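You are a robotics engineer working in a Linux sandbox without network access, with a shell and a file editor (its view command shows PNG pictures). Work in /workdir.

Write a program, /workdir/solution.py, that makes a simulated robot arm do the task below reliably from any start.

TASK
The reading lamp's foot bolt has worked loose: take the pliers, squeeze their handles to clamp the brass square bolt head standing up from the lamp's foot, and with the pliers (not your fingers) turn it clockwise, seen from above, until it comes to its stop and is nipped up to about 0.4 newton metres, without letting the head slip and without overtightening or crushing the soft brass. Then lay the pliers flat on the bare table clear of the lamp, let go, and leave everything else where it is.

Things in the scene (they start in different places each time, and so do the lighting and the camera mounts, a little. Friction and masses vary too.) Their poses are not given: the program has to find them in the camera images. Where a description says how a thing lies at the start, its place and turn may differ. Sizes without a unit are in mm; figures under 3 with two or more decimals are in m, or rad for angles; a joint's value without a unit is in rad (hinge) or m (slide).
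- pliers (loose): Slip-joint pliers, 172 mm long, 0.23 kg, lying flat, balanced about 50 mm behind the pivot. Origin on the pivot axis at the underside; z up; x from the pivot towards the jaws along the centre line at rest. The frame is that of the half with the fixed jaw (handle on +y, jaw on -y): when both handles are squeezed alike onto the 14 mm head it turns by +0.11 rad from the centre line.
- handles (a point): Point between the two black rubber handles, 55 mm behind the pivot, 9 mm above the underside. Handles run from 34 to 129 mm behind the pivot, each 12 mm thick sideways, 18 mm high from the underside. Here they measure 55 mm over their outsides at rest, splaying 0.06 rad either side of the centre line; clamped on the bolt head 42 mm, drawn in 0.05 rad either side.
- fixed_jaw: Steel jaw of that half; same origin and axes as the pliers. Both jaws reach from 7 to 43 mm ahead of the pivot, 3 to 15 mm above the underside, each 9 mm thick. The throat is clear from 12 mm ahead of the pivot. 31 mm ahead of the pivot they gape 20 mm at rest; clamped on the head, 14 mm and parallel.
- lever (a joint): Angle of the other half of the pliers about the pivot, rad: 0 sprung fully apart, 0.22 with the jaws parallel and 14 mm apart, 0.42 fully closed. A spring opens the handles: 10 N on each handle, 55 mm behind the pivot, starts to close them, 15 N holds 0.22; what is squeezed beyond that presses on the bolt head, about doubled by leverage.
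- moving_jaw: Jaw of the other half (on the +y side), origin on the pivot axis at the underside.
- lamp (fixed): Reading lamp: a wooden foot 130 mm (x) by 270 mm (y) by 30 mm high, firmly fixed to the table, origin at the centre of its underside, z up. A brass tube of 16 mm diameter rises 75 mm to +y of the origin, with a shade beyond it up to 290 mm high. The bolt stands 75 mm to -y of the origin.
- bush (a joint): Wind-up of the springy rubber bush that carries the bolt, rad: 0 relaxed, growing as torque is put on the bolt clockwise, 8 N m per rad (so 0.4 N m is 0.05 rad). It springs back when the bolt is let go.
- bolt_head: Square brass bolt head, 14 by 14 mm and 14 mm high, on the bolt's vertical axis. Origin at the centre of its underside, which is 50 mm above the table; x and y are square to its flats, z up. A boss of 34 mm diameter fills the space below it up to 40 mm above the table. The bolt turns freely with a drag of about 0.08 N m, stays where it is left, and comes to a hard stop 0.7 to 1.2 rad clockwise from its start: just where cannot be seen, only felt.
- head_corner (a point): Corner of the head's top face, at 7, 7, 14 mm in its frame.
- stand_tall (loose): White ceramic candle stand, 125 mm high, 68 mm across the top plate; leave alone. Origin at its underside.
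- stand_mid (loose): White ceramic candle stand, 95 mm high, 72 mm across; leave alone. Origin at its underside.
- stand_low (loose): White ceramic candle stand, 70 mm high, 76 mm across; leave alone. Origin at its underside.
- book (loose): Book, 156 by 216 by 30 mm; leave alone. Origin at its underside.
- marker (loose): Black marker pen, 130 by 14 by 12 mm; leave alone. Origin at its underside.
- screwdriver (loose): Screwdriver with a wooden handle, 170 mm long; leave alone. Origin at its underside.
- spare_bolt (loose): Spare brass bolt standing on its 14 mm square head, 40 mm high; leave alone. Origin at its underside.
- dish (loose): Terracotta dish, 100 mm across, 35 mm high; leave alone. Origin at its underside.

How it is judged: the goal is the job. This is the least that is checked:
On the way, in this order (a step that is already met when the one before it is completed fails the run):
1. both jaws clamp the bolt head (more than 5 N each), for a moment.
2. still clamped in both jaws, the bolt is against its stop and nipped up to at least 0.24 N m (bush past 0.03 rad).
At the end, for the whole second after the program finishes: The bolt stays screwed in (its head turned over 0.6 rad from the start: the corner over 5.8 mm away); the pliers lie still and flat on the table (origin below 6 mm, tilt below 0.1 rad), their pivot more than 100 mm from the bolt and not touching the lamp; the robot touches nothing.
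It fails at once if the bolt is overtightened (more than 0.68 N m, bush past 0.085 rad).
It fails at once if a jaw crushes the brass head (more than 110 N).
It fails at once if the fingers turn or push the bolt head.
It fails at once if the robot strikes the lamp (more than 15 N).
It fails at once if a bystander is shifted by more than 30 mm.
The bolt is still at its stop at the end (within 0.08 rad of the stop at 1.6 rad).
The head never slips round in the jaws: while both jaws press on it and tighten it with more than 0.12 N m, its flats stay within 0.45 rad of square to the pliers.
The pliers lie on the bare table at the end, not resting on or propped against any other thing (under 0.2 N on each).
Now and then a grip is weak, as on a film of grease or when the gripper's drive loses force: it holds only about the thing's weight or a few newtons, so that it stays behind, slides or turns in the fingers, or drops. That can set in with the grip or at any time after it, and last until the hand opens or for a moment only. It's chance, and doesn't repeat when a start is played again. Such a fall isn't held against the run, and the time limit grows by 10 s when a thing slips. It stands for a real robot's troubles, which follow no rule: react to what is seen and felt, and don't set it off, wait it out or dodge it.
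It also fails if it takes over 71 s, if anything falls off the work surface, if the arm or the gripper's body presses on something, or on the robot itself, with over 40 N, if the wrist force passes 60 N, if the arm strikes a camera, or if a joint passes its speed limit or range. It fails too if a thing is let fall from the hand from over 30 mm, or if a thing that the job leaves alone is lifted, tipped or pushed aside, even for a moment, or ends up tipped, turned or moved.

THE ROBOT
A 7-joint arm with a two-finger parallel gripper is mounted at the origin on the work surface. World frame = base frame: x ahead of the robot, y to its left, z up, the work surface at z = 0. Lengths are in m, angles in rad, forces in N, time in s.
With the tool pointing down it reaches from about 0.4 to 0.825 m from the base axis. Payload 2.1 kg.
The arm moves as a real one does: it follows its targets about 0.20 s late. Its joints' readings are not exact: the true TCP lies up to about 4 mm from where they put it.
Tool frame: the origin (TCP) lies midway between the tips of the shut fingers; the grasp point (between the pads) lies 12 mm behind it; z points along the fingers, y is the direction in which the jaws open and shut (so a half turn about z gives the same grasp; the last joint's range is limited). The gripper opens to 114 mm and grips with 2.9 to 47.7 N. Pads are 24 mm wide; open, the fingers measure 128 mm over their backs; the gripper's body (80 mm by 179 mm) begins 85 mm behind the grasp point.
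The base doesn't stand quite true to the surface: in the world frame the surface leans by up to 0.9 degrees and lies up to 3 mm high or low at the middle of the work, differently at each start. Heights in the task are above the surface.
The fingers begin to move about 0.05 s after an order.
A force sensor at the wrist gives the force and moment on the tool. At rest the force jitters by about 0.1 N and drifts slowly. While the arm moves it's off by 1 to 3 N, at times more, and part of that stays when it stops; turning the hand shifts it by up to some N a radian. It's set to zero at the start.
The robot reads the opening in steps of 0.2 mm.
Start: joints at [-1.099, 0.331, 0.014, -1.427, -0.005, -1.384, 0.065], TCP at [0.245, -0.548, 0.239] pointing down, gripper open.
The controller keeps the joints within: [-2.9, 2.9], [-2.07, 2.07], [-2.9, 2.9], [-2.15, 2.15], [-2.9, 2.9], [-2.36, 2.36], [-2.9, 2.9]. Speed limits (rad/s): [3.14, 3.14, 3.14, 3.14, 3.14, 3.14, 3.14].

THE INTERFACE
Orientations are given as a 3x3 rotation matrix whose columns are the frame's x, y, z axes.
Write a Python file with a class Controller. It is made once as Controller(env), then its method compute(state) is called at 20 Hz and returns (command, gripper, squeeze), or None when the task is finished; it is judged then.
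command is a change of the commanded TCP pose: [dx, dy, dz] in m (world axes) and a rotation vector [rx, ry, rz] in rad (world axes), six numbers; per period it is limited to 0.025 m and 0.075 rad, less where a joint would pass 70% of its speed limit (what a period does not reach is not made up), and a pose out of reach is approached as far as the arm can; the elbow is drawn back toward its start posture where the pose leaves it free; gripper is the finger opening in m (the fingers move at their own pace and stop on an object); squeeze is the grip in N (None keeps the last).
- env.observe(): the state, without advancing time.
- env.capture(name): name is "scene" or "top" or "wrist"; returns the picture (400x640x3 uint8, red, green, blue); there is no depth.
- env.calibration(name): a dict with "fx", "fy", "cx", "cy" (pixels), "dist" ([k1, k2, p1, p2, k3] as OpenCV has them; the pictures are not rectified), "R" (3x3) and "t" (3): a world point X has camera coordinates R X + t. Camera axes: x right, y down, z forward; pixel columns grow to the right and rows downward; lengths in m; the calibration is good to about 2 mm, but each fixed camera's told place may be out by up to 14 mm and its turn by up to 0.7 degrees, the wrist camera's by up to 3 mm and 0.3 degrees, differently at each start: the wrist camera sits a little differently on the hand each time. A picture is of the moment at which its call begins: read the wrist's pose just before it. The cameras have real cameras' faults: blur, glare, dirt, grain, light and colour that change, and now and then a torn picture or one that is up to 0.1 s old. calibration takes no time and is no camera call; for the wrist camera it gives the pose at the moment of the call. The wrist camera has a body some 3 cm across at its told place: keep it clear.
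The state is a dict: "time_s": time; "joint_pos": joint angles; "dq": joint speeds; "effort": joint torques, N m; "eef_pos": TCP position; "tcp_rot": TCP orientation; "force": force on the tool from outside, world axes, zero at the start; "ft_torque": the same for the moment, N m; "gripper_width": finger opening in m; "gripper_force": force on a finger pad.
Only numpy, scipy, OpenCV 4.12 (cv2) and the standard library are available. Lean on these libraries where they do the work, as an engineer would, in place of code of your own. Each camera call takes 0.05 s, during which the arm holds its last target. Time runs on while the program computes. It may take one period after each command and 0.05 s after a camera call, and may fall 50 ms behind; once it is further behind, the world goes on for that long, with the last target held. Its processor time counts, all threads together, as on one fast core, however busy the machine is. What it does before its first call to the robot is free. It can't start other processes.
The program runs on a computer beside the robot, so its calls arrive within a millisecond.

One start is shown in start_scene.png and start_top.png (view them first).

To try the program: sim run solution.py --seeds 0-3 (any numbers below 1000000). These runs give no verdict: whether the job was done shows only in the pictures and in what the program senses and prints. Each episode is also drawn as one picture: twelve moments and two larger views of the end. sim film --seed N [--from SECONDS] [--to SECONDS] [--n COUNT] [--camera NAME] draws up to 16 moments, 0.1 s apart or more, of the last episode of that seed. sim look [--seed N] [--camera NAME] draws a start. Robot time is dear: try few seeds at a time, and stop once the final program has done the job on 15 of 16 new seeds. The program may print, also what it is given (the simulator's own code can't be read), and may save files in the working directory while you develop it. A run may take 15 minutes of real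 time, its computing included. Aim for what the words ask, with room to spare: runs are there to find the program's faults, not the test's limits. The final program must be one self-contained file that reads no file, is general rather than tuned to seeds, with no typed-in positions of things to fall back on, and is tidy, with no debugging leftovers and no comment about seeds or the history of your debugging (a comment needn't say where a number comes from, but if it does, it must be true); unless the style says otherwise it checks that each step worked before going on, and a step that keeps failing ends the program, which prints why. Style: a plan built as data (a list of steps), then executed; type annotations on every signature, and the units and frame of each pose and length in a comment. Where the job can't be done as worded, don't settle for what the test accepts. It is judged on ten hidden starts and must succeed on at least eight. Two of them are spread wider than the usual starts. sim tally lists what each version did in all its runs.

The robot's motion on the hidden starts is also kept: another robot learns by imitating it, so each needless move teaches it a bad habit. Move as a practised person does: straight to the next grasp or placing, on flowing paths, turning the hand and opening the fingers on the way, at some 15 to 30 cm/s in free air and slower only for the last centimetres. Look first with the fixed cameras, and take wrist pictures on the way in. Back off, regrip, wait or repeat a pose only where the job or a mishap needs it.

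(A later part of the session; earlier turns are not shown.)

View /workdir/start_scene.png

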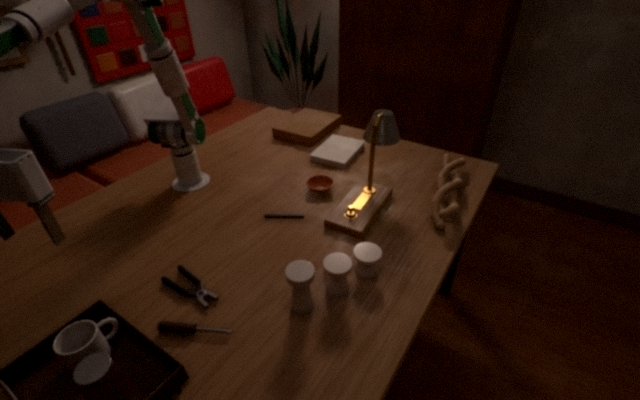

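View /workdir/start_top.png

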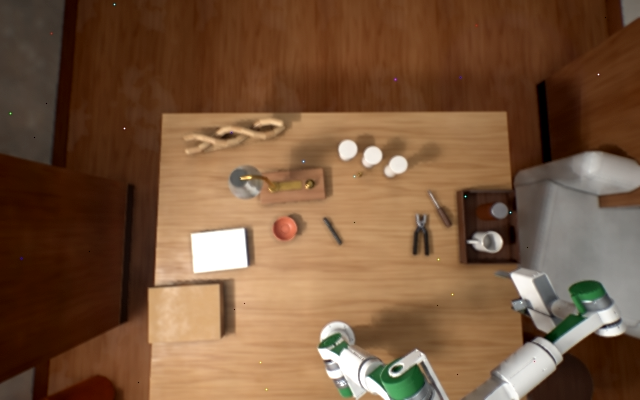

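```bash
cd /workdir; cat > dev/p1_vision.py <<'E'
"""Nip up the reading lamp's foot bolt with the pliers, then lay the pliers on the bare table.

Units are m, rad, s, N and N m unless a comment says otherwise. Frames:
  world   the robot's base frame, z up.
  hand    at the TCP, x towards the wrist camera, z up the fingers (the tool frame turned over).
  pliers  on the pivot axis at the underside, x along the centre line to the jaws, z up.
  bolt    on the bolt's axis at table level, z up; x square to the head's flats.
  lamp    the same origin as the bolt, but with y along the foot towards the tube.
A Pose is [x, y, z, yaw, pitch, roll] (intrinsic z-y-x), in the world frame unless stated.
"""
from collections import deque
from itertools import permutations
from typing import Any, Callable, Generator, NamedTuple, Optional, Sequence

import cv2
import numpy as np
from scipy.ndimage import maximum_filter
from scipy.spatial.transform import Rotation

cv2.setNumThreads(1)

Array = np.ndarray
Pose = np.ndarray
Command = tuple[Array, float, float]  # pose change (world; m, rad), opening (m), squeeze (N)
Action = Generator[Command, None, None]

# The pliers: m, pliers frame.
GRIP_X = -0.055
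BITE_X = 0.031
TIP_X = 0.043
TAIL_X = -0.129
# The lamp: m, lamp frame.
FOOT_Z = 0.030
BOSS_Z = 0.040
HEAD_TOP_Z = 0.064
HEAD_HALF = 0.007
RING_RADII = (0.013, 0.017)  # the black ring on top of the boss
TUBE_Y = 0.150
STAND_SIZES = ((0.034, 0.125), (0.036, 0.095), (0.038, 0.070))  # radius and height, m
# The part of the table that is searched: centre (m, world) and half sizes (m).
TABLE_CENTRE = np.array([0.58, 0.03])
TABLE_HALF = np.array([0.40, 0.60])
CELL = 0.004  # m per pixel in maps of the table


class StepFailed(Exception):
    """A step did not work; resume names the step to go back to, if not the usual one."""

    def __init__(self, reason: str, resume: Optional[str] = None) -> None:
        super().__init__(reason)
        self.resume = resume


# ------------------------------------------------------------------------------------ geometry

def make_pose(x: float = 0.0, y: float = 0.0, z: float = 0.0, yaw: float = 0.0,
              pitch: float = 0.0, roll: float = 0.0) -> Pose:
    return np.array([x, y, z, yaw, pitch, roll], float)


def rotation(pose: Pose) -> Array:
    return Rotation.from_euler("ZYX", pose[3:]).as_matrix()


def pose_from(position: Array, matrix: Array) -> Pose:
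    return np.r_[position, Rotation.from_matrix(matrix).as_euler("ZYX")]


def place(pose: Pose, points: Array) -> Array:
    """Points (m) given in a pose's own frame, in the frame that the pose is given in."""
    return points @ rotation(pose).T + pose[:3]


def compose(outer: Pose, inner: Pose) -> Pose:
    return pose_from(place(outer, inner[:3]), rotation(outer) @ rotation(inner))


def invert(pose: Pose) -> Pose:
    back = rotation(pose).T
    return pose_from(-back @ pose[:3], back)


def wrap(angle: Any, period: float = 2 * np.pi) -> Any:
    return (angle + period / 2) % period - period / 2


def turn2d(points: Any, yaw: float) -> Array:
    c, s = np.cos(yaw), np.sin(yaw)
    return np.asarray(points, float) @ np.array([[c, s], [-s, c]])


def tilt(pose: Pose) -> float:
    return float(np.hypot(pose[4], pose[5]))


# -------------------------------------------------------------------------------------- shapes
# An outline has one row per edge point, in the thing's own frame (m): x, y, z, the outward
# normal's x and y, and how far the visible edge drops when that side faces the camera.

def box_outline(corners: Array, top: float, drop: float, counts: Sequence[int]) -> Array:
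    """Points along the sides of a convex polygon, counts[i] of them after corner i."""
    rows = []
    for a, b, count in zip(corners, np.roll(corners, -1, 0), counts):
        normal = turn2d(b - a, np.pi / 2) / np.linalg.norm(b - a)
        normal *= np.sign(normal @ (a - corners.mean(0)))
        rows += [[*(a + u * (b - a)), top, *normal, drop]
                 for u in np.linspace(0, 1, count + 2)[1:-1]]
    return np.array(rows)


def circle_outline(radius: float, top: float, drop: float, count: int) -> Array:
    angles = np.arange(count) * 2 * np.pi / count
    normals = np.c_[np.cos(angles), np.sin(angles)]
    return np.c_[radius * normals, np.full(count, top), normals, np.full(count, drop)]


def rectangle(x0: float, x1: float, y0: float, y1: float) -> Array:
    return np.array([[x0, y0], [x1, y0], [x1, y1], [x0, y1]])


def pliers_parts(lever: float = 0.0) -> dict[str, list[Array]]:
    """The pliers seen from above as polygons (m, pliers frame), closed by lever (rad)."""
    handle = turn2d(rectangle(-0.074, 0.021, -0.006, 0.006), -0.06) + [GRIP_X, 0.0215]
    neck = np.array([[-0.037, 0.014], [-0.010, -0.001], [-0.006, 0.010], [-0.032, 0.025]])
    jaw = turn2d(rectangle(0.007, TIP_X, 0.007, 0.016), 0.11)
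    halves = {"handle": turn2d(handle, lever / 2), "neck": turn2d(neck, lever / 2),
              "jaw": turn2d(jaw, -lever / 2)}
    parts = {name: [half, half * [1, -1]] for name, half in halves.items()}
    return parts | {"pivot": [circle_outline(0.012, 0, 0, 12)[:, :2]]}


def pliers_outline(lever: float = 0.0) -> Array:
    parts = pliers_parts(lever)
    return np.vstack([box_outline(p, 0.018, 0.018, (14, 0, 14, 5)) for p in parts["handle"]]
                     + [box_outline(p, 0.015, 0.0, (8, 5, 8, 0)) for p in parts["jaw"]]
                     + [circle_outline(0.0055, 0.018, 0.0, 16)])


RING_OUTLINE = np.vstack([circle_outline(RING_RADII[0], BOSS_Z, 0.0, 40),
                          circle_outline(RING_RADII[1], BOSS_Z, 0.007, 40)])
HEAD_OUTLINE = box_outline(rectangle(-HEAD_HALF, HEAD_HALF, -HEAD_HALF, HEAD_HALF),
                           HEAD_TOP_Z, 0.0, (9, 9, 9, 9))


# -------------------------------------------------------------------------------------- vision

class View:
    """A picture with its calibration. Channels: log brightness, red/green, green/blue."""

    def __init__(self, picture: Array, calibration: dict) -> None:
        mix = np.array([[1 / 3, 1 / 3, 1 / 3], [2.0, -2.0, 0.0], [0.0, 1.5, -1.5]])
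        self.image = cv2.transform(cv2.log(picture.astype(np.float32) + 8), mix)
        self.burnt = cv2.inRange(picture, (235, 235, 235), (255, 255, 255))
        self.visible = np.ones(picture.shape[:2], np.uint8)
        self.calibration = calibration
        self.turn, self.shift = np.array(calibration["R"]), np.array(calibration["t"])
        self.centre = -self.turn.T @ self.shift  # m, world

    def project(self, points: Array) -> Array:
        """Pixels of points (m, world) of any array shape."""
        c = self.calibration
        k1, k2, p1, p2, k3 = c["dist"]
        local = points @ self.turn.T + self.shift
        depth = np.maximum(local[..., 2], 0.01)
        x, y = local[..., 0] / depth, local[..., 1] / depth
        r2 = x * x + y * y
        gain = 1 + r2 * (k1 + r2 * (k2 + r2 * k3)) + 2 * (p1 * y + p2 * x)
        pixels = np.stack([c["fx"] * (x * gain + p2 * r2) + c["cx"],
                           c["fy"] * (y * gain + p1 * r2) + c["cy"]], -1)
        return np.clip(pixels, -5000, 5000)

    def sample(self, pixels: Array) -> Array:
        return cv2.remap(self.image, pixels.astype(np.float32), None, cv2.INTER_LINEAR,
                         borderMode=cv2.BORDER_REPLICATE)

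    def sees(self, pixels: Array) -> Array:
        return cv2.remap(self.visible, pixels.astype(np.float32), None, cv2.INTER_NEAREST) > 0

    def hide(self, points: Array) -> None:
        """Ignore the pixels covered by the convex hull of points (m, world)."""
        hull = cv2.convexHull(np.rint(self.project(points)).astype(np.int32))
        cv2.fillConvexPoly(self.visible, hull, 0)
        cv2.polylines(self.visible, [hull], True, 0, 3)


class Grid:
    """A level map with columns along world x and rows along world y (m)."""

    def __init__(self, centre: Array, half: Any, cell: float) -> None:
        self.cell = cell
        self.corner = centre[:2] - half
        axes = [np.arange(low, high, cell) for low, high in zip(self.corner, centre[:2] + half)]
        self.xy = np.dstack(np.meshgrid(*axes))

    def pixels(self, view: View, z: float) -> Array:
        return view.project(np.dstack([self.xy, np.full(self.xy.shape[:2], z)]))

    def picture(self, view: View, z: float) -> Array:
        """What a view shows on the plane at height z (m, world)."""
        return view.sample(self.pixels(view, z))

    def lookup(self, values: Array, xy: Array) -> Array:
        """Values of a map at a 2-D array of places (m, world)."""
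        return cv2.remap(values, ((xy - self.corner) / self.cell).astype(np.float32), None,
                         cv2.INTER_LINEAR, borderMode=cv2.BORDER_REPLICATE)


TABLE = Grid(TABLE_CENTRE, TABLE_HALF, CELL)


def gradients(image: Array) -> tuple[Array, Array]:
    """Colour gradients along x and y, near unit length where they stand out from the grain."""
    smooth = cv2.GaussianBlur(image, (0, 0), 0.7)
    gx, gy = np.atleast_3d(cv2.Sobel(smooth, -1, 1, 0), cv2.Sobel(smooth, -1, 0, 1))
    energy = (gx * gx + gy * gy).sum(2)
    grain = np.exp(cv2.blur(np.log(energy + 1e-4), (31, 31)))
    scale = np.sqrt(energy + 1.5 * grain)[..., None]
    return gx / scale, gy / scale


def edge_score(fields: Sequence[Array], points: Array, weights: Array) -> Array:
    """Mean of weights times fields at points (m, world axes) round each cell of the table."""
    cells = np.rint(points / CELL).astype(int)
    half = np.abs(cells).max()
    score = np.zeros_like(fields[0])
    for field, weight in zip(fields, weights.T):
        kernel = np.zeros((2 * half + 1, 2 * half + 1), np.float32)
        np.add.at(kernel, (cells[:, 1] + half, cells[:, 0] + half), weight / len(points))
        score += cv2.filter2D(field, -1, kernel, borderType=cv2.BORDER_CONSTANT)
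    return score


def find_lamp(top: View, scene: View) -> tuple[Pose, float]:
    """The lamp's pose from the edges of its foot, name plate and boss, and the match's score."""
    brass = np.vstack([box_outline(rectangle(-0.018, 0.018, 0.034, 0.130), 0, 0, (18, 48, 0, 48)),
                       circle_outline(RING_RADII[1], 0, 0, 60)])
    foot = box_outline(rectangle(-0.065, 0.065, -0.060, 0.210), 0, 0, (65, 135, 65, 135))
    outline = np.vstack([foot, brass, brass])
    middle = np.array([0.0, TUBE_Y / 2])  # m, lamp frame
    yaws = np.arange(72) * np.pi / 36
    scores = []
    for view in (top, scene):
        gx, gy = gradients(TABLE.picture(view, FOOT_Z))
        fields = [f - cv2.blur(f, (21, 21))
                  for f in ((gx * gx - gy * gy).sum(2), (2 * gx * gy).sum(2))]
        doubled = 2 * (np.arctan2(outline[:, 4], outline[:, 3]) + yaws[:, None])
        scores.append(np.array([edge_score(fields, turn2d(outline[:, :2] - middle, yaw),
                                           np.c_[np.cos(a), np.sin(a)])
                                for yaw, a in zip(yaws, doubled)]))
    total = scores[0] + maximum_filter(scores[1], (1, 13, 13))  # the cameras disagree a little
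    k, row, column = np.unravel_index(total.argmax(), total.shape)
    xy = TABLE.xy[row, column] - turn2d(middle, yaws[k])
    return make_pose(*xy, 0.0, wrap(yaws[k])), float(total.max())


def disc_score(view: View, radius: float, height: float) -> Array:
    """Table map of how much a white disc (radius, height above the table: m) shows there."""
    blue = TABLE.picture(view, height) @ np.array([1.0, -0.3, -0.6], np.float32)
    rim = circle_outline(radius, 0, 0, 60)
    outward = edge_score([g[..., 0] for g in gradients(blue)], rim[:, :2], rim[:, 3:5])
    lighter = cv2.blur(blue, (11, 11)) - cv2.blur(blue, (41, 41))
    return np.clip(lighter, 0, 0.3) - outward


def find_stands(top: View, scene: View) -> Array:
    """The candle stands as rows of x, y (m, world), radius and height (m)."""
    radius, height = STAND_SIZES[1]
    side = [disc_score(scene, *size) for size in STAND_SIZES]
    score = disc_score(top, radius, height) + 0.5 * maximum_filter(np.max(side, 0), 17)
    rays = []
    for _ in STAND_SIZES:
        xy = TABLE.xy[np.unravel_index(score.argmax(), score.shape)]
        score[np.linalg.norm(TABLE.xy - xy, axis=2) < 1.7 * radius] = -1
        rays.append((xy - top.centre[:2]) / (top.centre[2] - height))
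    shifts = Grid(np.zeros(2), 0.032, CELL).xy
    options = []
    for order in permutations(rays):  # the side view tells which stand has which height
        rows = np.array([[*(top.centre[:2] + ray * (top.centre[2] - size[1])), *size]
                         for ray, size in zip(order, STAND_SIZES)])
        options.append((sum(TABLE.lookup(s, r[:2] + shifts) for s, r in zip(side, rows)).max(), rows))
    return max(options, key=lambda option: option[0])[1]


def clutter_map(view: View) -> Array:
    """Table map of how far each place differs from bare wood, in multiples of the wood's grain."""
    pixels = TABLE.pixels(view, 0.005).astype(np.float32)
    image = cv2.GaussianBlur(cv2.medianBlur(view.sample(pixels), 3), (0, 0), 1.0)
    levels = np.clip((image - np.median(image, (0, 1))) * 100 + 128, 0, 255)
    odd = np.linalg.norm(levels - cv2.medianBlur(np.rint(levels).astype(np.uint8), 31), axis=2)
    return odd / np.median(odd) + 0.1 * cv2.remap(view.burnt, pixels, None, cv2.INTER_LINEAR).astype(np.float32)


def find_pliers(view: View, grid: Grid, z: float, yaws: Array) -> tuple[Pose, float]:
    """Best match of level pliers with their underside at z (m, world), and its correlation."""
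    pixels = grid.pixels(view, z + 0.013)
    seen = view.sees(pixels).astype(np.float32)[..., None]
    image = cv2.transform(view.sample(pixels), np.array([[1.0, 0.0, 0.0], [0.0, 0.5, 0.67]]))
    window = (int(0.1 / grid.cell) | 1,) * 2
    image = seen * (image - cv2.blur(image * seen, window) / (cv2.blur(seen, window)[..., None] + 1e-3))
    half = int(0.096 / grid.cell)
    size = 2 * half + 1
    middle = np.array([(TIP_X + TAIL_X) / 2, 0.0])  # m, pliers frame
    shades = {"handle": (-1, -0.6), "neck": (-0.7, -0.6), "jaw": (0.3, -0.6), "pivot": (0.2, -0.6)}
    parts = pliers_parts()
    power = cv2.boxFilter((image ** 2).sum(2), -1, (size, size), normalize=False)[half:-half, half:-half]
    norm = np.sqrt(power + 1e-4 * size * size)
    best = make_pose(), -1.0
    for yaw in yaws:
        fine = np.zeros((4 * size, 4 * size, 2), np.float32)
        for name, polygons in parts.items():
            for polygon in polygons:
                corners = 4 * (turn2d(polygon - middle, yaw) / grid.cell + half) + 1.5
                cv2.fillConvexPoly(fine, np.rint(corners).astype(np.int32), shades[name])
        template = cv2.GaussianBlur(cv2.resize(fine, (size, size), interpolation=cv2.INTER_AREA), (0, 0), 0.8)
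        template -= template.mean((0, 1))
        match = cv2.matchTemplate(image, template / np.linalg.norm(template), cv2.TM_CCORR) / norm
        _, score, _, (column, row) = cv2.minMaxLoc(match)
        if score > best[1]:
            best = make_pose(*(grid.xy[row + half, column + half] - turn2d(middle, yaw)), z, yaw), score
    return best


def edge_profiles(view: View, pose: Pose, outline: Array,
                  offsets: Array) -> tuple[Array, Array, Array, Array]:
    """For each outline point: its place (m, world), its normal in the picture, the colour's slope
    along that normal at offsets (pixels), and whether it is in sight."""
    axes = rotation(pose)
    points = outline[:, :3] @ axes.T + pose[:3]
    normals = outline[:, 3:5] @ axes[:, :2].T
    facing = ((view.centre - points) * normals).sum(1) > 0
    points -= np.outer(facing * outline[:, 5], axes[:, 2])
    pixels = view.project(points)
    along = view.project(points + 1e-4 * np.cross(axes[:, 2], normals)) - pixels
    across = turn2d(along, np.pi / 2) / (np.linalg.norm(along, axis=1, keepdims=True) + 1e-9)
    lines = pixels[:, None] + offsets[:, None] * across[:, None]
    step = 0.75 * across[:, None]
    slope = view.sample(lines + step) - view.sample(lines - step)
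    return points, across, slope, view.sees(lines).all(1)


def fit_outline(view: View, outline: Array, guess: Pose, spread: Array,
                reaches: Sequence[float] = (8, 6, 4, 3, 2.5, 2.5)) -> tuple[Pose, float, float]:
    """Draw a pose onto the picture's edges, searching reaches (pixels) to either side in turn.

    spread is the guess's uncertainty (as a Pose). Returns the pose, the share of the points in
    sight that lie on an edge, and the share that is in sight.
    """
    pose = guess.copy()
    for reach in reaches:
        offsets = np.arange(-reach, reach + 0.1, 0.25)
        points, across, slope, seen = edge_profiles(view, pose, outline, offsets)
        strength = cv2.GaussianBlur(np.linalg.norm(slope, axis=2), (7, 1), 1.5)
        peak = strength.argmax(1)
        found = seen & (peak > 0) & (peak < len(offsets) - 1) & (strength.max(1) > 0.04)
        miss = offsets[peak]
        local, pixels = (points - pose[:3]) @ rotation(pose), view.project(points)
        jacobian = np.array([((view.project(place(pose + nudge, local)) - pixels) * across).sum(1)
                             for nudge in 1e-5 * np.eye(6)]).T / 1e-5 * spread
        change = np.zeros(6)
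        for _ in range(4):
            weight = found / (1 + ((miss - jacobian @ change) / (0.25 * reach)) ** 2)
            change = np.linalg.solve(jacobian.T * weight @ jacobian + np.eye(6),
                                     jacobian.T @ (weight * miss) - (pose - guess) / spread)
        pose += change * spread
    on_edge = found & (np.abs(miss - jacobian @ change) < 1.2)
    return pose, float(on_edge.sum() / max(seen.sum(), 1)), float(seen.mean())


def find_ring(view: View, guess: Pose, reach: float) -> tuple[Pose, float]:
    """The bolt's pose from the black ring within reach (m) of a guess, and the ring's contrast."""
    grid = Grid(guess, reach + 0.022, 0.001)
    pixels = grid.pixels(view, guess[2] + BOSS_Z)
    warm = view.sample(pixels) @ np.array([1.0, 0.0, 0.5], np.float32)
    warm[~view.sees(pixels)] = np.nan
    centres = Grid(guess, reach, 0.001).xy
    score = np.zeros(centres.shape[:2])
    spokes = circle_outline(1.0, 0, 0, 24)[:, :2]
    for spoke in spokes:
        inner, ring, outer = (grid.lookup(warm, centres + r * spoke) for r in (0.011, 0.015, 0.020))
        score += np.nan_to_num(np.clip(np.minimum(inner, outer) - ring, -0.3, 0.3)) / len(spokes)
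    best = np.unravel_index(score.argmax(), score.shape)
    return np.r_[centres[best], guess[2:]], float(score.max())


HEAD_YAWS = np.arange(45) * np.pi / 90  # rad, world: a quarter turn


def head_yaw_scores(view: View, bolt: Pose) -> Array:
    """How well the four top edges of the head show for each of HEAD_YAWS."""
    outlines = np.vstack([np.c_[turn2d(HEAD_OUTLINE[:, :2], yaw), HEAD_OUTLINE[:, 2],
                                turn2d(HEAD_OUTLINE[:, 3:5], yaw), HEAD_OUTLINE[:, 5]]
                          for yaw in HEAD_YAWS])
    offsets = np.arange(-1.0, 1.1, 0.5)
    _, _, slope, seen = edge_profiles(view, make_pose(*bolt[:3]), outlines, offsets)
    sides = (slope * seen[:, None, None]).reshape(len(HEAD_YAWS), 4, -1, len(offsets), 3)
    return np.sqrt(np.linalg.norm(np.median(sides, 2), axis=3).max(2)).mean(1)
E
cat > dev/t1.py <<'E'
import sys,pickle,time;sys.path.insert(0,'dev')
from p1_vision import *
np.set_printoptions(precision=3,suppress=True,linewidth=200)
o=[]
for i in range(12):
    d=pickle.load(open(f'data/s{i}.pkl','rb'));top,sc=[View(np.median(d[n][1],0).astype(np.uint8),d[n][0]) for n in('top','scene')]
    t=[time.time()];l=find_lamp(top,sc);t+=[time.time()];p=find_pliers(top,TABLE,0,np.arange(72)*np.pi/36);t+=[time.time()];s=find_stands(top,sc);t+=[time.time()];c=clutter_map(top);c2=clutter_map(sc);t+=[time.time()]
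    print(i,l[0][[0,1,3]],'%.2f'%l[1],p[0][[0,1,3]],'%.2f'%p[1],s[:,:2].ravel(),np.diff(t))
    im=np.clip(np.dstack([c2,c,c])*25,0,255).astype(np.uint8);im=cv2.resize(im,None,fx=2,fy=2)
    f=lambda xy:tuple(((xy[:2]-TABLE.corner)/CELL*2).astype(int))
    for r,col in zip(s,[(0,0,255),(0,160,0),(255,0,255)]):cv2.circle(im,f(r),17,col,2)
    cv2.line(im,f(l[0]),f(place(l[0],np.array([0,.15,0]))),(0,0,255),2);cv2.circle(im,f(l[0]),5,(0,0,255),2)
    o.append(im.transpose(1,0,2)[::-1,::-1])
cv2.imwrite('pics/a.png',np.vstack([np.hstack(o[k:k+3]) for k in range(0,12,3)]))
for n in [562,644,597,365]:
    l,p,log,pics=pickle.load(open(f'data/w_{n}.pkl','rb'));print(n)
    g=make_pose(p[0],p[1],0,p[2]);b=make_pose(*(np.array(l[:2])+turn2d([0,-.075],l[2])))
    for tag,st,c,im in pics:
        t=time.time();v=View(im,c)
        if tag[0]=='p':
            q,s=find_pliers(v,Grid(place(g,np.array([-.043,0,0])),.135,.003),0,g[3]+np.arange(-3,4)*.06)
            q,a,b_=fit_outline(v,pliers_outline(),q,np.array([.01,.01,.01,.1,.01,.01]))
            if b_>.5:print(tag,'%.2f'%s,q[:3]*1e3,q[3:],'%.2f %.2f t%.3f'%(a,b_,time.time()-t))
        else:
            q,s=find_ring(v,b,.04)
            if s<.08: continue
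            q,a,b_=fit_outline(v,RING_OUTLINE,q,np.array([.01,.01,.02,1e-4,1e-4,1e-4]),(2.5,2,2,2))
            h=head_yaw_scores(v,q)
            print(tag,'%.2f'%s,q[:3]*1e3,'%.2f %.2f t%.3f'%(a,b_,time.time()-t),h.argmax()*2,'%.2f %.2f'%(h.max(),np.median(h)),(v.centre-q[:3]))
E
python3 dev/t1.py
```

View /workdir/pics/a.png

```text
0 [ 0.623  0.045 -0.785] 0.77 [ 0.534 -0.285  6.109] 0.80 [ 0.663 -0.242  0.74  -0.174  0.762 -0.007] [0.833 0.312 0.034 0.016]
1 [0.565 0.265 0.785] 0.68 [ 0.389 -0.18   4.451] 0.76 [ 0.69  -0.249  0.672 -0.158  0.697 -0.004] [0.831 0.317 0.034 0.016]
2 [ 0.609  0.15  -0.262] 0.47 [ 0.563 -0.18   2.618] 0.64 [ 0.725 -0.292  0.72  -0.142  0.746 -0.028] [0.799 0.311 0.034 0.017]
3 [0.653 0.128 0.175] 0.70 [ 0.458 -0.328  3.927] 0.75 [ 0.655 -0.257  0.748 -0.194  0.775 -0.102] [0.792 0.307 0.034 0.016]
4 [0.615 0.063 0.087] 0.72 [ 0.504 -0.189  4.8  ] 0.62 [ 0.69  -0.238  0.692 -0.146  0.759 -0.073] [0.803 0.313 0.033 0.016]
5 [ 0.609  0.059 -0.087] 0.62 [ 0.458 -0.144  5.498] 0.76 [ 0.701 -0.222  0.76  -0.13   0.759 -0.004] [0.85  0.315 0.035 0.017]
6 [ 0.64  -0.006 -0.436] 0.79 [ 0.64  -0.337  4.625] 0.62 [ 0.753 -0.273  0.744 -0.146  0.852  0.009] [0.83  0.328 0.036 0.017]
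7 [0.64  0.151 0.   ] 0.69 [ 0.449 -0.296  4.451] 0.72 [ 0.669 -0.234  0.748 -0.182  0.743 -0.056] [0.815 0.298 0.033 0.017]
8 [0.627 0.027 0.087] 0.71 [ 0.54  -0.233  4.712] 0.81 [ 0.69  -0.288  0.748 -0.182  0.725 -0.098] [0.771 0.295 0.032 0.017]
9 [0.602 0.164 0.349] 0.67 [ 0.598 -0.167  5.236] 0.73 [ 0.733 -0.233  0.8   -0.154  0.725 -0.008] [0.765 0.286 0.031 0.016]
10 [ 0.625  0.131 -0.087] 0.83 [ 0.531 -0.174  2.443] 0.77 [ 0.706 -0.242  0.696 -0.146  0.709 -0.044] [0.718 0.278 0.029 0.014]
11 [ 0.475 -0.02  -0.175] 0.60 [ 0.366 -0.209  3.316] 0.64 [ 0.65  -0.261  0.712 -0.142  0.738 -0.032] [0.753 0.287 0.03  0.015]
562
p0 0.67 [ 552.562 -180.877   -7.001] [ 2.658 -0.006 -0.005] 0.74 0.87 t0.013
p0 0.73 [ 555.04  -181.755   -6.641] [ 2.633 -0.004 -0.008] 0.84 1.00 t0.013
p0 0.72 [ 556.481 -180.866   -8.773] [ 2.623 -0.005 -0.008] 0.92 1.00 t0.013
p0 0.74 [ 556.681 -179.557  -10.645] [ 2.623 -0.006 -0.01 ] 0.93 1.00 t0.013
p1 0.75 [ 556.074 -178.992  -11.22 ] [ 2.623 -0.005 -0.008] 0.91 1.00 t0.013
p1 0.75 [ 555.745 -179.062   -9.819] [ 2.625 -0.005 -0.008] 0.90 1.00 t0.013
p1 0.73 [ 555.535 -178.953   -8.711] [ 2.623 -0.003 -0.011] 0.88 1.00 t0.013
p1 0.66 [ 555.255 -179.023   -7.235] [ 2.625 -0.    -0.011] 0.89 1.00 t0.013
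p2 0.63 [ 555.101 -178.912   -6.986] [ 2.623 -0.008 -0.01 ] 0.87 1.00 t0.013
p2 0.63 [ 555.244 -178.857   -7.385] [ 2.625 -0.007 -0.013] 0.89 1.00 t0.013
p2 0.63 [ 555.157 -178.942   -7.183] [ 2.624 -0.007 -0.009] 0.83 1.00 t0.013
p2 0.63 [ 555.176 -178.861   -7.287] [ 2.625 -0.008 -0.011] 0.86 1.00 t0.013
b0 0.18 [599.399 144.295  -6.141] 0.63 0.57 t0.011 40 0.16 0.11 [-0.04  -0.067  0.359]
b0 0.30 [597.683 144.419   0.478] 0.62 1.00 t0.010 34 0.41 0.35 [-0.031 -0.046  0.353]
b0 0.30 [595.776 142.926  -1.78 ] 0.64 1.00 t0.011 30 0.39 0.30 [-0.025 -0.031  0.355]
b1 0.30 [595.506 143.494  -0.677] 0.74 1.00 t0.011 30 0.36 0.30 [-0.024 -0.026  0.352]
b1 0.30 [594.728 142.491  -1.638] 0.62 1.00 t0.010 32 0.38 0.28 [-0.023 -0.025  0.333]
b1 0.30 [594.591 142.639  -2.819] 0.57 1.00 t0.010 32 0.37 0.26 [-0.023 -0.026  0.302]
b1 0.30 [594.207 142.771  -1.593] 0.56 1.00 t0.010 28 0.38 0.27 [-0.022 -0.026  0.273]
b2 0.30 [594.427 142.873  -1.791] 0.51 1.00 t0.010 30 0.39 0.27 [-0.023 -0.026  0.264]
b2 0.30 [594.252 142.724  -0.581] 0.54 1.00 t0.010 26 0.39 0.28 [-0.023 -0.026  0.262]
b3 0.28 [594.094 143.09   -0.986] 0.55 1.00 t0.010 34 0.37 0.28 [-0.023 -0.025  0.26 ]
b3 0.30 [594.553 143.23    0.785] 0.53 1.00 t0.011 28 0.35 0.23 [-0.015 -0.017  0.251]
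b3 0.30 [594.814 144.207  -6.493] 0.50 1.00 t0.011 28 0.35 0.21 [-0.006 -0.006  0.247]
b4 0.28 [594.39  144.082  -1.875] 0.66 1.00 t0.010 32 0.30 0.20 [-0.002  0.001  0.238]
b4 0.30 [593.775 143.037   0.261] 0.50 1.00 t0.011 30 0.35 0.20 [-0.002  0.001  0.236]
644
p0 0.52 [ 645.458 -327.299   -2.185] [ 4.561 -0.002  0.005] 0.55 0.79 t0.013
p0 0.66 [ 647.765 -324.786   -6.442] [4.577 0.005 0.004] 0.68 1.00 t0.012
p0 0.64 [ 646.058 -325.834   -4.851] [ 4.585 -0.001  0.007] 0.76 1.00 t0.013
p0 0.64 [ 645.137 -325.891   -4.619] [ 4.593 -0.003  0.009] 0.82 1.00 t0.013
p0 0.55 [ 644.6   -325.132   -5.683] [ 4.596 -0.005  0.005] 0.82 1.00 t0.013
p0 0.59 [ 643.758 -325.787   -3.875] [ 4.578 -0.008  0.004] 0.73 1.00 t0.013
p0 0.59 [ 642.928 -325.805   -3.02 ] [ 4.599 -0.007  0.005] 0.75 1.00 t0.012
p0 0.64 [ 642.366 -325.487   -4.695] [ 4.596 -0.007  0.003] 0.93 1.00 t0.012
p1 0.61 [ 641.546 -325.716   -4.067] [ 4.593 -0.006 -0.006] 0.91 1.00 t0.012
p1 0.60 [ 641.453 -325.734   -2.758] [ 4.594 -0.005 -0.005] 0.92 1.00 t0.012
p1 0.56 [ 641.246 -325.709   -1.681] [ 4.596 -0.003 -0.009] 0.88 1.00 t0.012
p1 0.53 [ 641.083 -325.733   -0.993] [ 4.594 -0.006 -0.006] 0.79 1.00 t0.012
p2 0.51 [ 641.033 -325.836   -0.43 ] [ 4.594 -0.012 -0.004] 0.82 1.00 t0.012
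p2 0.50 [ 640.982 -325.786   -0.882] [ 4.595 -0.011 -0.002] 0.77 1.00 t0.012
p2 0.50 [ 640.957 -325.754   -1.151] [ 4.597 -0.012 -0.003] 0.70 1.00 t0.012
p2 0.51 [ 640.985 -325.889   -0.674] [ 4.596 -0.013 -0.005] 0.79 1.00 t0.012
b0 0.18 [650.186  -1.037  -2.597] 0.46 1.00 t0.010 18 0.23 0.22 [ 0.03  -0.277  0.355]
b0 0.18 [649.197  -1.139  -3.169] 0.55 1.00 t0.009 56 0.43 0.38 [ 0.032 -0.234  0.356]
b0 0.19 [646.262   2.95  -13.053] 0.53 1.00 t0.009 48 0.43 0.38 [ 0.029 -0.191  0.366]
b0 0.19 [646.403  -1.244  -6.651] 0.61 1.00 t0.009 50 0.41 0.35 [ 0.016 -0.143  0.359]
b0 0.25 [647.786  -3.115   2.639] 0.54 1.00 t0.009 54 0.39 0.29 [-0.004 -0.1    0.35 ]
b0 0.27 [647.367  -4.315  -3.25 ] 0.50 1.00 t0.009 56 0.42 0.34 [-0.023 -0.064  0.356]
b0 0.30 [648.903  -5.496  -1.68 ] 0.45 1.00 t0.010 50 0.45 0.34 [-0.041 -0.039  0.354]
b1 0.29 [652.033  -5.763  -8.146] 0.49 1.00 t0.009 54 0.47 0.36 [-0.054 -0.023  0.359]
b1 0.28 [650.722  -6.381  -6.979] 0.45 1.00 t0.009 54 0.45 0.35 [-0.053 -0.022  0.338]
b1 0.24 [650.816  -6.611  -5.63 ] 0.51 0.91 t0.009 54 0.50 0.35 [-0.052 -0.02   0.305]
b1 0.19 [648.696  -5.894   3.714] 0.56 0.62 t0.009 62 0.19 0.13 [-0.05  -0.022  0.268]
b2 0.16 [652.523  -5.941 -11.32 ] 0.76 0.57 t0.009 66 0.13 0.11 [-0.054 -0.022  0.273]
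b2 0.16 [651.436  -6.624  -3.484] 0.67 0.53 t0.009 56 0.10 0.07 [-0.054 -0.022  0.264]
b3 0.16 [651.506  -5.853  -7.   ] 0.54 0.57 t0.009 74 0.15 0.12 [-0.053 -0.022  0.267]
b3 0.21 [650.229  -5.85   -0.29 ] 0.47 0.82 t0.009 52 0.34 0.24 [-0.043 -0.014  0.252]
b3 0.30 [651.185  -5.698  -5.471] 0.44 1.00 t0.009 56 0.43 0.31 [-0.033 -0.002  0.246]
b4 0.30 [650.548  -6.447   0.808] 0.53 1.00 t0.009 58 0.43 0.32 [-0.028  0.002  0.236]
b4 0.30 [649.434  -6.424  -0.205] 0.44 1.00 t0.009 56 0.43 0.29 [-0.027  0.002  0.237]
597
p0 0.46 [ 589.627 -175.18    -5.313] [ 5.148 -0.006  0.002] 0.68 0.65 t0.011
p0 0.48 [ 589.251 -173.091   -7.539] [ 5.188 -0.009 -0.002] 0.68 1.00 t0.011
p0 0.52 [ 588.855 -172.513   -7.855] [ 5.191 -0.009 -0.   ] 0.71 1.00 t0.011
p0 0.55 [ 588.456 -171.698   -8.818] [ 5.191 -0.006  0.002] 0.77 1.00 t0.012
p0 0.64 [ 587.138 -172.672   -7.553] [ 5.194 -0.008  0.002] 0.76 1.00 t0.012
p0 0.57 [ 586.744 -171.805   -9.571] [ 5.196 -0.006  0.002] 0.75 1.00 t0.013
p0 0.61 [ 585.912 -172.545   -8.881] [ 5.195 -0.006  0.006] 0.70 1.00 t0.013
p0 0.69 [ 584.736 -173.024   -5.691] [ 5.196 -0.004  0.008] 0.91 1.00 t0.013
p0 0.71 [ 583.868 -173.535   -7.653] [ 5.189 -0.006 -0.004] 0.87 1.00 t0.013
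p1 0.74 [ 583.108 -174.139   -6.998] [ 5.183 -0.006 -0.01 ] 0.87 1.00 t0.013
p1 0.72 [ 582.938 -173.823   -6.35 ] [ 5.183 -0.005 -0.009] 0.86 1.00 t0.014
p1 0.69 [ 582.962 -173.648   -4.398] [ 5.185 -0.006 -0.011] 0.86 1.00 t0.014
p1 0.63 [ 582.829 -173.547   -3.402] [ 5.185 -0.007 -0.014] 0.87 1.00 t0.014
p2 0.61 [ 582.717 -173.567   -3.196] [ 5.185 -0.014 -0.016] 0.81 1.00 t0.014
p2 0.61 [ 582.72  -173.637   -3.252] [ 5.185 -0.013 -0.016] 0.85 1.00 t0.013
p2 0.60 [ 582.826 -173.674   -2.885] [ 5.187 -0.015 -0.016] 0.85 1.00 t0.013
p2 0.60 [ 582.682 -173.61    -3.35 ] [ 5.187 -0.013 -0.016] 0.83 1.00 t0.014
b0 0.09 [591.221 150.943  -0.565] 0.41 1.00 t0.011 70 0.22 0.19 [ 0.048 -0.303  0.357]
b0 0.17 [590.853 152.186  -2.185] 0.65 1.00 t0.011 68 0.43 0.37 [ 0.06  -0.273  0.359]
b0 0.17 [590.628 151.164  -0.703] 0.56 1.00 t0.011 72 0.49 0.42 [ 0.068 -0.232  0.357]
b0 0.18 [589.789 151.771  -1.117] 0.55 1.00 t0.012 74 0.45 0.40 [ 0.07  -0.188  0.358]
b0 0.18 [589.616 151.983   0.422] 0.61 1.00 t0.012 72 0.42 0.34 [ 0.063 -0.143  0.356]
b0 0.19 [587.921 154.547  -7.853] 0.68 1.00 t0.011 78 0.43 0.35 [ 0.05  -0.109  0.365]
b0 0.26 [589.272 153.854  -4.452] 0.71 1.00 t0.011 74 0.47 0.36 [ 0.031 -0.078  0.361]
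b0 0.29 [590.854 153.557   4.606] 0.74 1.00 t0.012 72 0.44 0.37 [ 0.013 -0.058  0.352]
b0 0.30 [591.089 153.638   7.541] 0.76 1.00 t0.011 74 0.40 0.35 [-0.    -0.045  0.349]
b1 0.30 [591.85  154.067  -4.852] 0.71 1.00 t0.011 70 0.37 0.28 [-0.007 -0.037  0.357]
b1 0.30 [591.55  154.122  -6.511] 0.61 1.00 t0.011 76 0.36 0.28 [-0.007 -0.037  0.34 ]
b1 0.30 [591.435 154.095  -5.987] 0.57 1.00 t0.011 72 0.36 0.28 [-0.007 -0.037  0.308]
b1 0.30 [591.187 154.188  -5.618] 0.55 1.00 t0.012 72 0.36 0.27 [-0.007 -0.033  0.28 ]
b2 0.28 [591.4   153.969  -6.055] 0.60 1.00 t0.012 72 0.37 0.27 [-0.007 -0.038  0.271]
b2 0.29 [591.176 154.012  -5.027] 0.57 1.00 t0.012 72 0.36 0.26 [-0.008 -0.037  0.268]
b3 0.30 [591.2   154.193  -4.762] 0.56 1.00 t0.012 70 0.35 0.26 [-0.007 -0.036  0.267]
b3 0.30 [591.263 154.391  -4.501] 0.57 1.00 t0.011 68 0.35 0.23 [-0.006 -0.024  0.26 ]
b3 0.30 [590.899 153.939  -3.033] 0.56 1.00 t0.012 70 0.38 0.21 [-0.006 -0.008  0.247]
b4 0.30 [590.548 153.61   -2.793] 0.62 1.00 t0.012 76 0.38 0.20 [-0.006 -0.002  0.242]
b4 0.30 [590.687 153.458  -1.724] 0.65 1.00 t0.011 74 0.38 0.21 [-0.006 -0.003  0.24 ]
365
p0 0.53 [ 366.599 -215.248   -6.754] [ 3.197 -0.002 -0.004] 0.35 1.00 t0.014
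p0 0.52 [ 370.85  -210.593   -2.083] [3.379 0.003 0.001] 0.41 1.00 t0.014
p0 0.35 [ 330.034 -198.569    1.982] [3.322 0.001 0.001] 0.41 0.65 t0.014
p0 0.31 [ 399.263 -198.581   -7.51 ] [3.307 0.    0.   ] 0.32 0.81 t0.014
p0 0.37 [ 374.786 -213.218    1.08 ] [ 3.256 -0.001  0.001] 0.28 0.89 t0.014
p0 0.51 [ 376.936 -204.392   -5.041] [ 3.394  0.001 -0.003] 0.45 0.94 t0.014
p0 0.53 [ 381.083 -200.687  -12.603] [ 3.379 -0.006 -0.002] 0.47 1.00 t0.014
p0 0.52 [ 385.091 -200.511  -14.355] [ 3.354 -0.006 -0.006] 0.60 1.00 t0.015
p0 0.52 [ 386.287 -203.253  -11.79 ] [ 3.318 -0.003 -0.009] 0.60 1.00 t0.014
p0 0.56 [ 385.448 -205.14    -8.635] [ 3.299 -0.006 -0.007] 0.90 1.00 t0.014
p0 0.58 [ 385.428 -206.042   -9.842] [ 3.303 -0.009  0.003] 0.90 1.00 t0.014
p1 0.58 [ 384.765 -207.146   -9.942] [ 3.309 -0.007  0.005] 0.92 1.00 t0.015
p1 0.57 [ 384.348 -206.999   -8.209] [ 3.309 -0.006  0.005] 0.89 1.00 t0.014
p1 0.56 [ 383.921 -206.836   -6.586] [ 3.309 -0.005  0.003] 0.83 1.00 t0.014
p1 0.53 [ 383.545 -206.891   -6.592] [ 3.306 -0.006  0.005] 0.81 1.00 t0.014
p2 0.52 [ 383.469 -206.978   -7.072] [ 3.308 -0.011  0.007] 0.78 1.00 t0.014
p2 0.52 [ 383.404 -206.967   -6.71 ] [ 3.306 -0.011  0.006] 0.77 1.00 t0.013
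p2 0.52 [ 383.446 -207.02    -7.215] [ 3.308 -0.01   0.007] 0.81 1.00 t0.013
p2 0.52 [ 383.35  -206.999   -6.746] [ 3.307 -0.011  0.009] 0.83 1.00 t0.012
b0 0.21 [497.33  -20.657  -1.788] 0.41 1.00 t0.010 36 0.44 0.38 [-0.165 -0.174  0.348]
b0 0.21 [500.499 -16.837  -7.247] 0.49 1.00 t0.010 34 0.45 0.40 [-0.169 -0.186  0.358]
b0 0.20 [501.053 -17.096  -4.72 ] 0.55 1.00 t0.010 32 0.45 0.40 [-0.167 -0.204  0.356]
b0 0.16 [498.775 -20.342  -1.828] 0.46 1.00 t0.010 28 0.46 0.44 [-0.127 -0.237  0.353]
b0 0.13 [496.937 -20.379  -2.281] 0.47 1.00 t0.009 42 0.53 0.49 [-0.092 -0.235  0.354]
b0 0.08 [495.687 -12.127 -10.47 ] 0.39 1.00 t0.010 42 0.45 0.40 [-0.058 -0.226  0.362]
b0 0.16 [492.843 -15.564 -11.604] 0.46 1.00 t0.010 38 0.50 0.44 [-0.029 -0.191  0.363]
b0 0.19 [490.585 -16.96  -12.438] 0.46 1.00 t0.010 40 0.43 0.37 [-0.013 -0.149  0.364]
b0 0.18 [489.427 -22.551   2.176] 0.40 1.00 t0.010 40 0.43 0.34 [-0.012 -0.101  0.35 ]
b0 0.26 [490.032 -21.261  -4.917] 0.47 1.00 t0.010 40 0.47 0.40 [-0.023 -0.072  0.357]
b1 0.29 [496.945 -21.208  -7.981] 0.44 1.00 t0.010 36 0.42 0.34 [-0.041 -0.056  0.357]
b1 0.22 [492.935 -22.088  -9.287] 0.42 0.96 t0.009 42 0.47 0.39 [-0.038 -0.054  0.338]
b1 0.19 [491.434 -24.105  -6.205] 0.43 0.76 t0.010 36 0.33 0.23 [-0.036 -0.052  0.303]
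b1 0.16 [491.402 -24.652   7.409] 0.49 0.54 t0.010 44 0.11 0.07 [-0.036 -0.051  0.262]
b2 0.15 [491.433 -24.555   8.145] 0.49 0.49 t0.009 0 0.00 0.00 [-0.036 -0.052  0.252]
b2 0.14 [491.23  -24.124   3.295] 0.28 0.50 t0.009 0 0.00 0.00 [-0.036 -0.052  0.256]
b3 0.15 [491.473 -24.81    8.428] 0.49 0.49 t0.009 0 0.00 0.00 [-0.035 -0.052  0.25 ]
b3 0.19 [494.241 -21.025  -7.722] 0.49 0.64 t0.009 28 0.19 0.13 [-0.032 -0.046  0.258]
b3 0.22 [492.643 -20.874  -5.196] 0.35 0.99 t0.009 38 0.44 0.33 [-0.022 -0.032  0.244]
b4 0.29 [492.239 -20.958  -2.832] 0.35 1.00 t0.009 42 0.46 0.34 [-0.018 -0.027  0.237]
b4 0.29 [492.349 -20.858  -3.656] 0.39 1.00 t0.009 40 0.48 0.33 [-0.018 -0.027  0.238]
```

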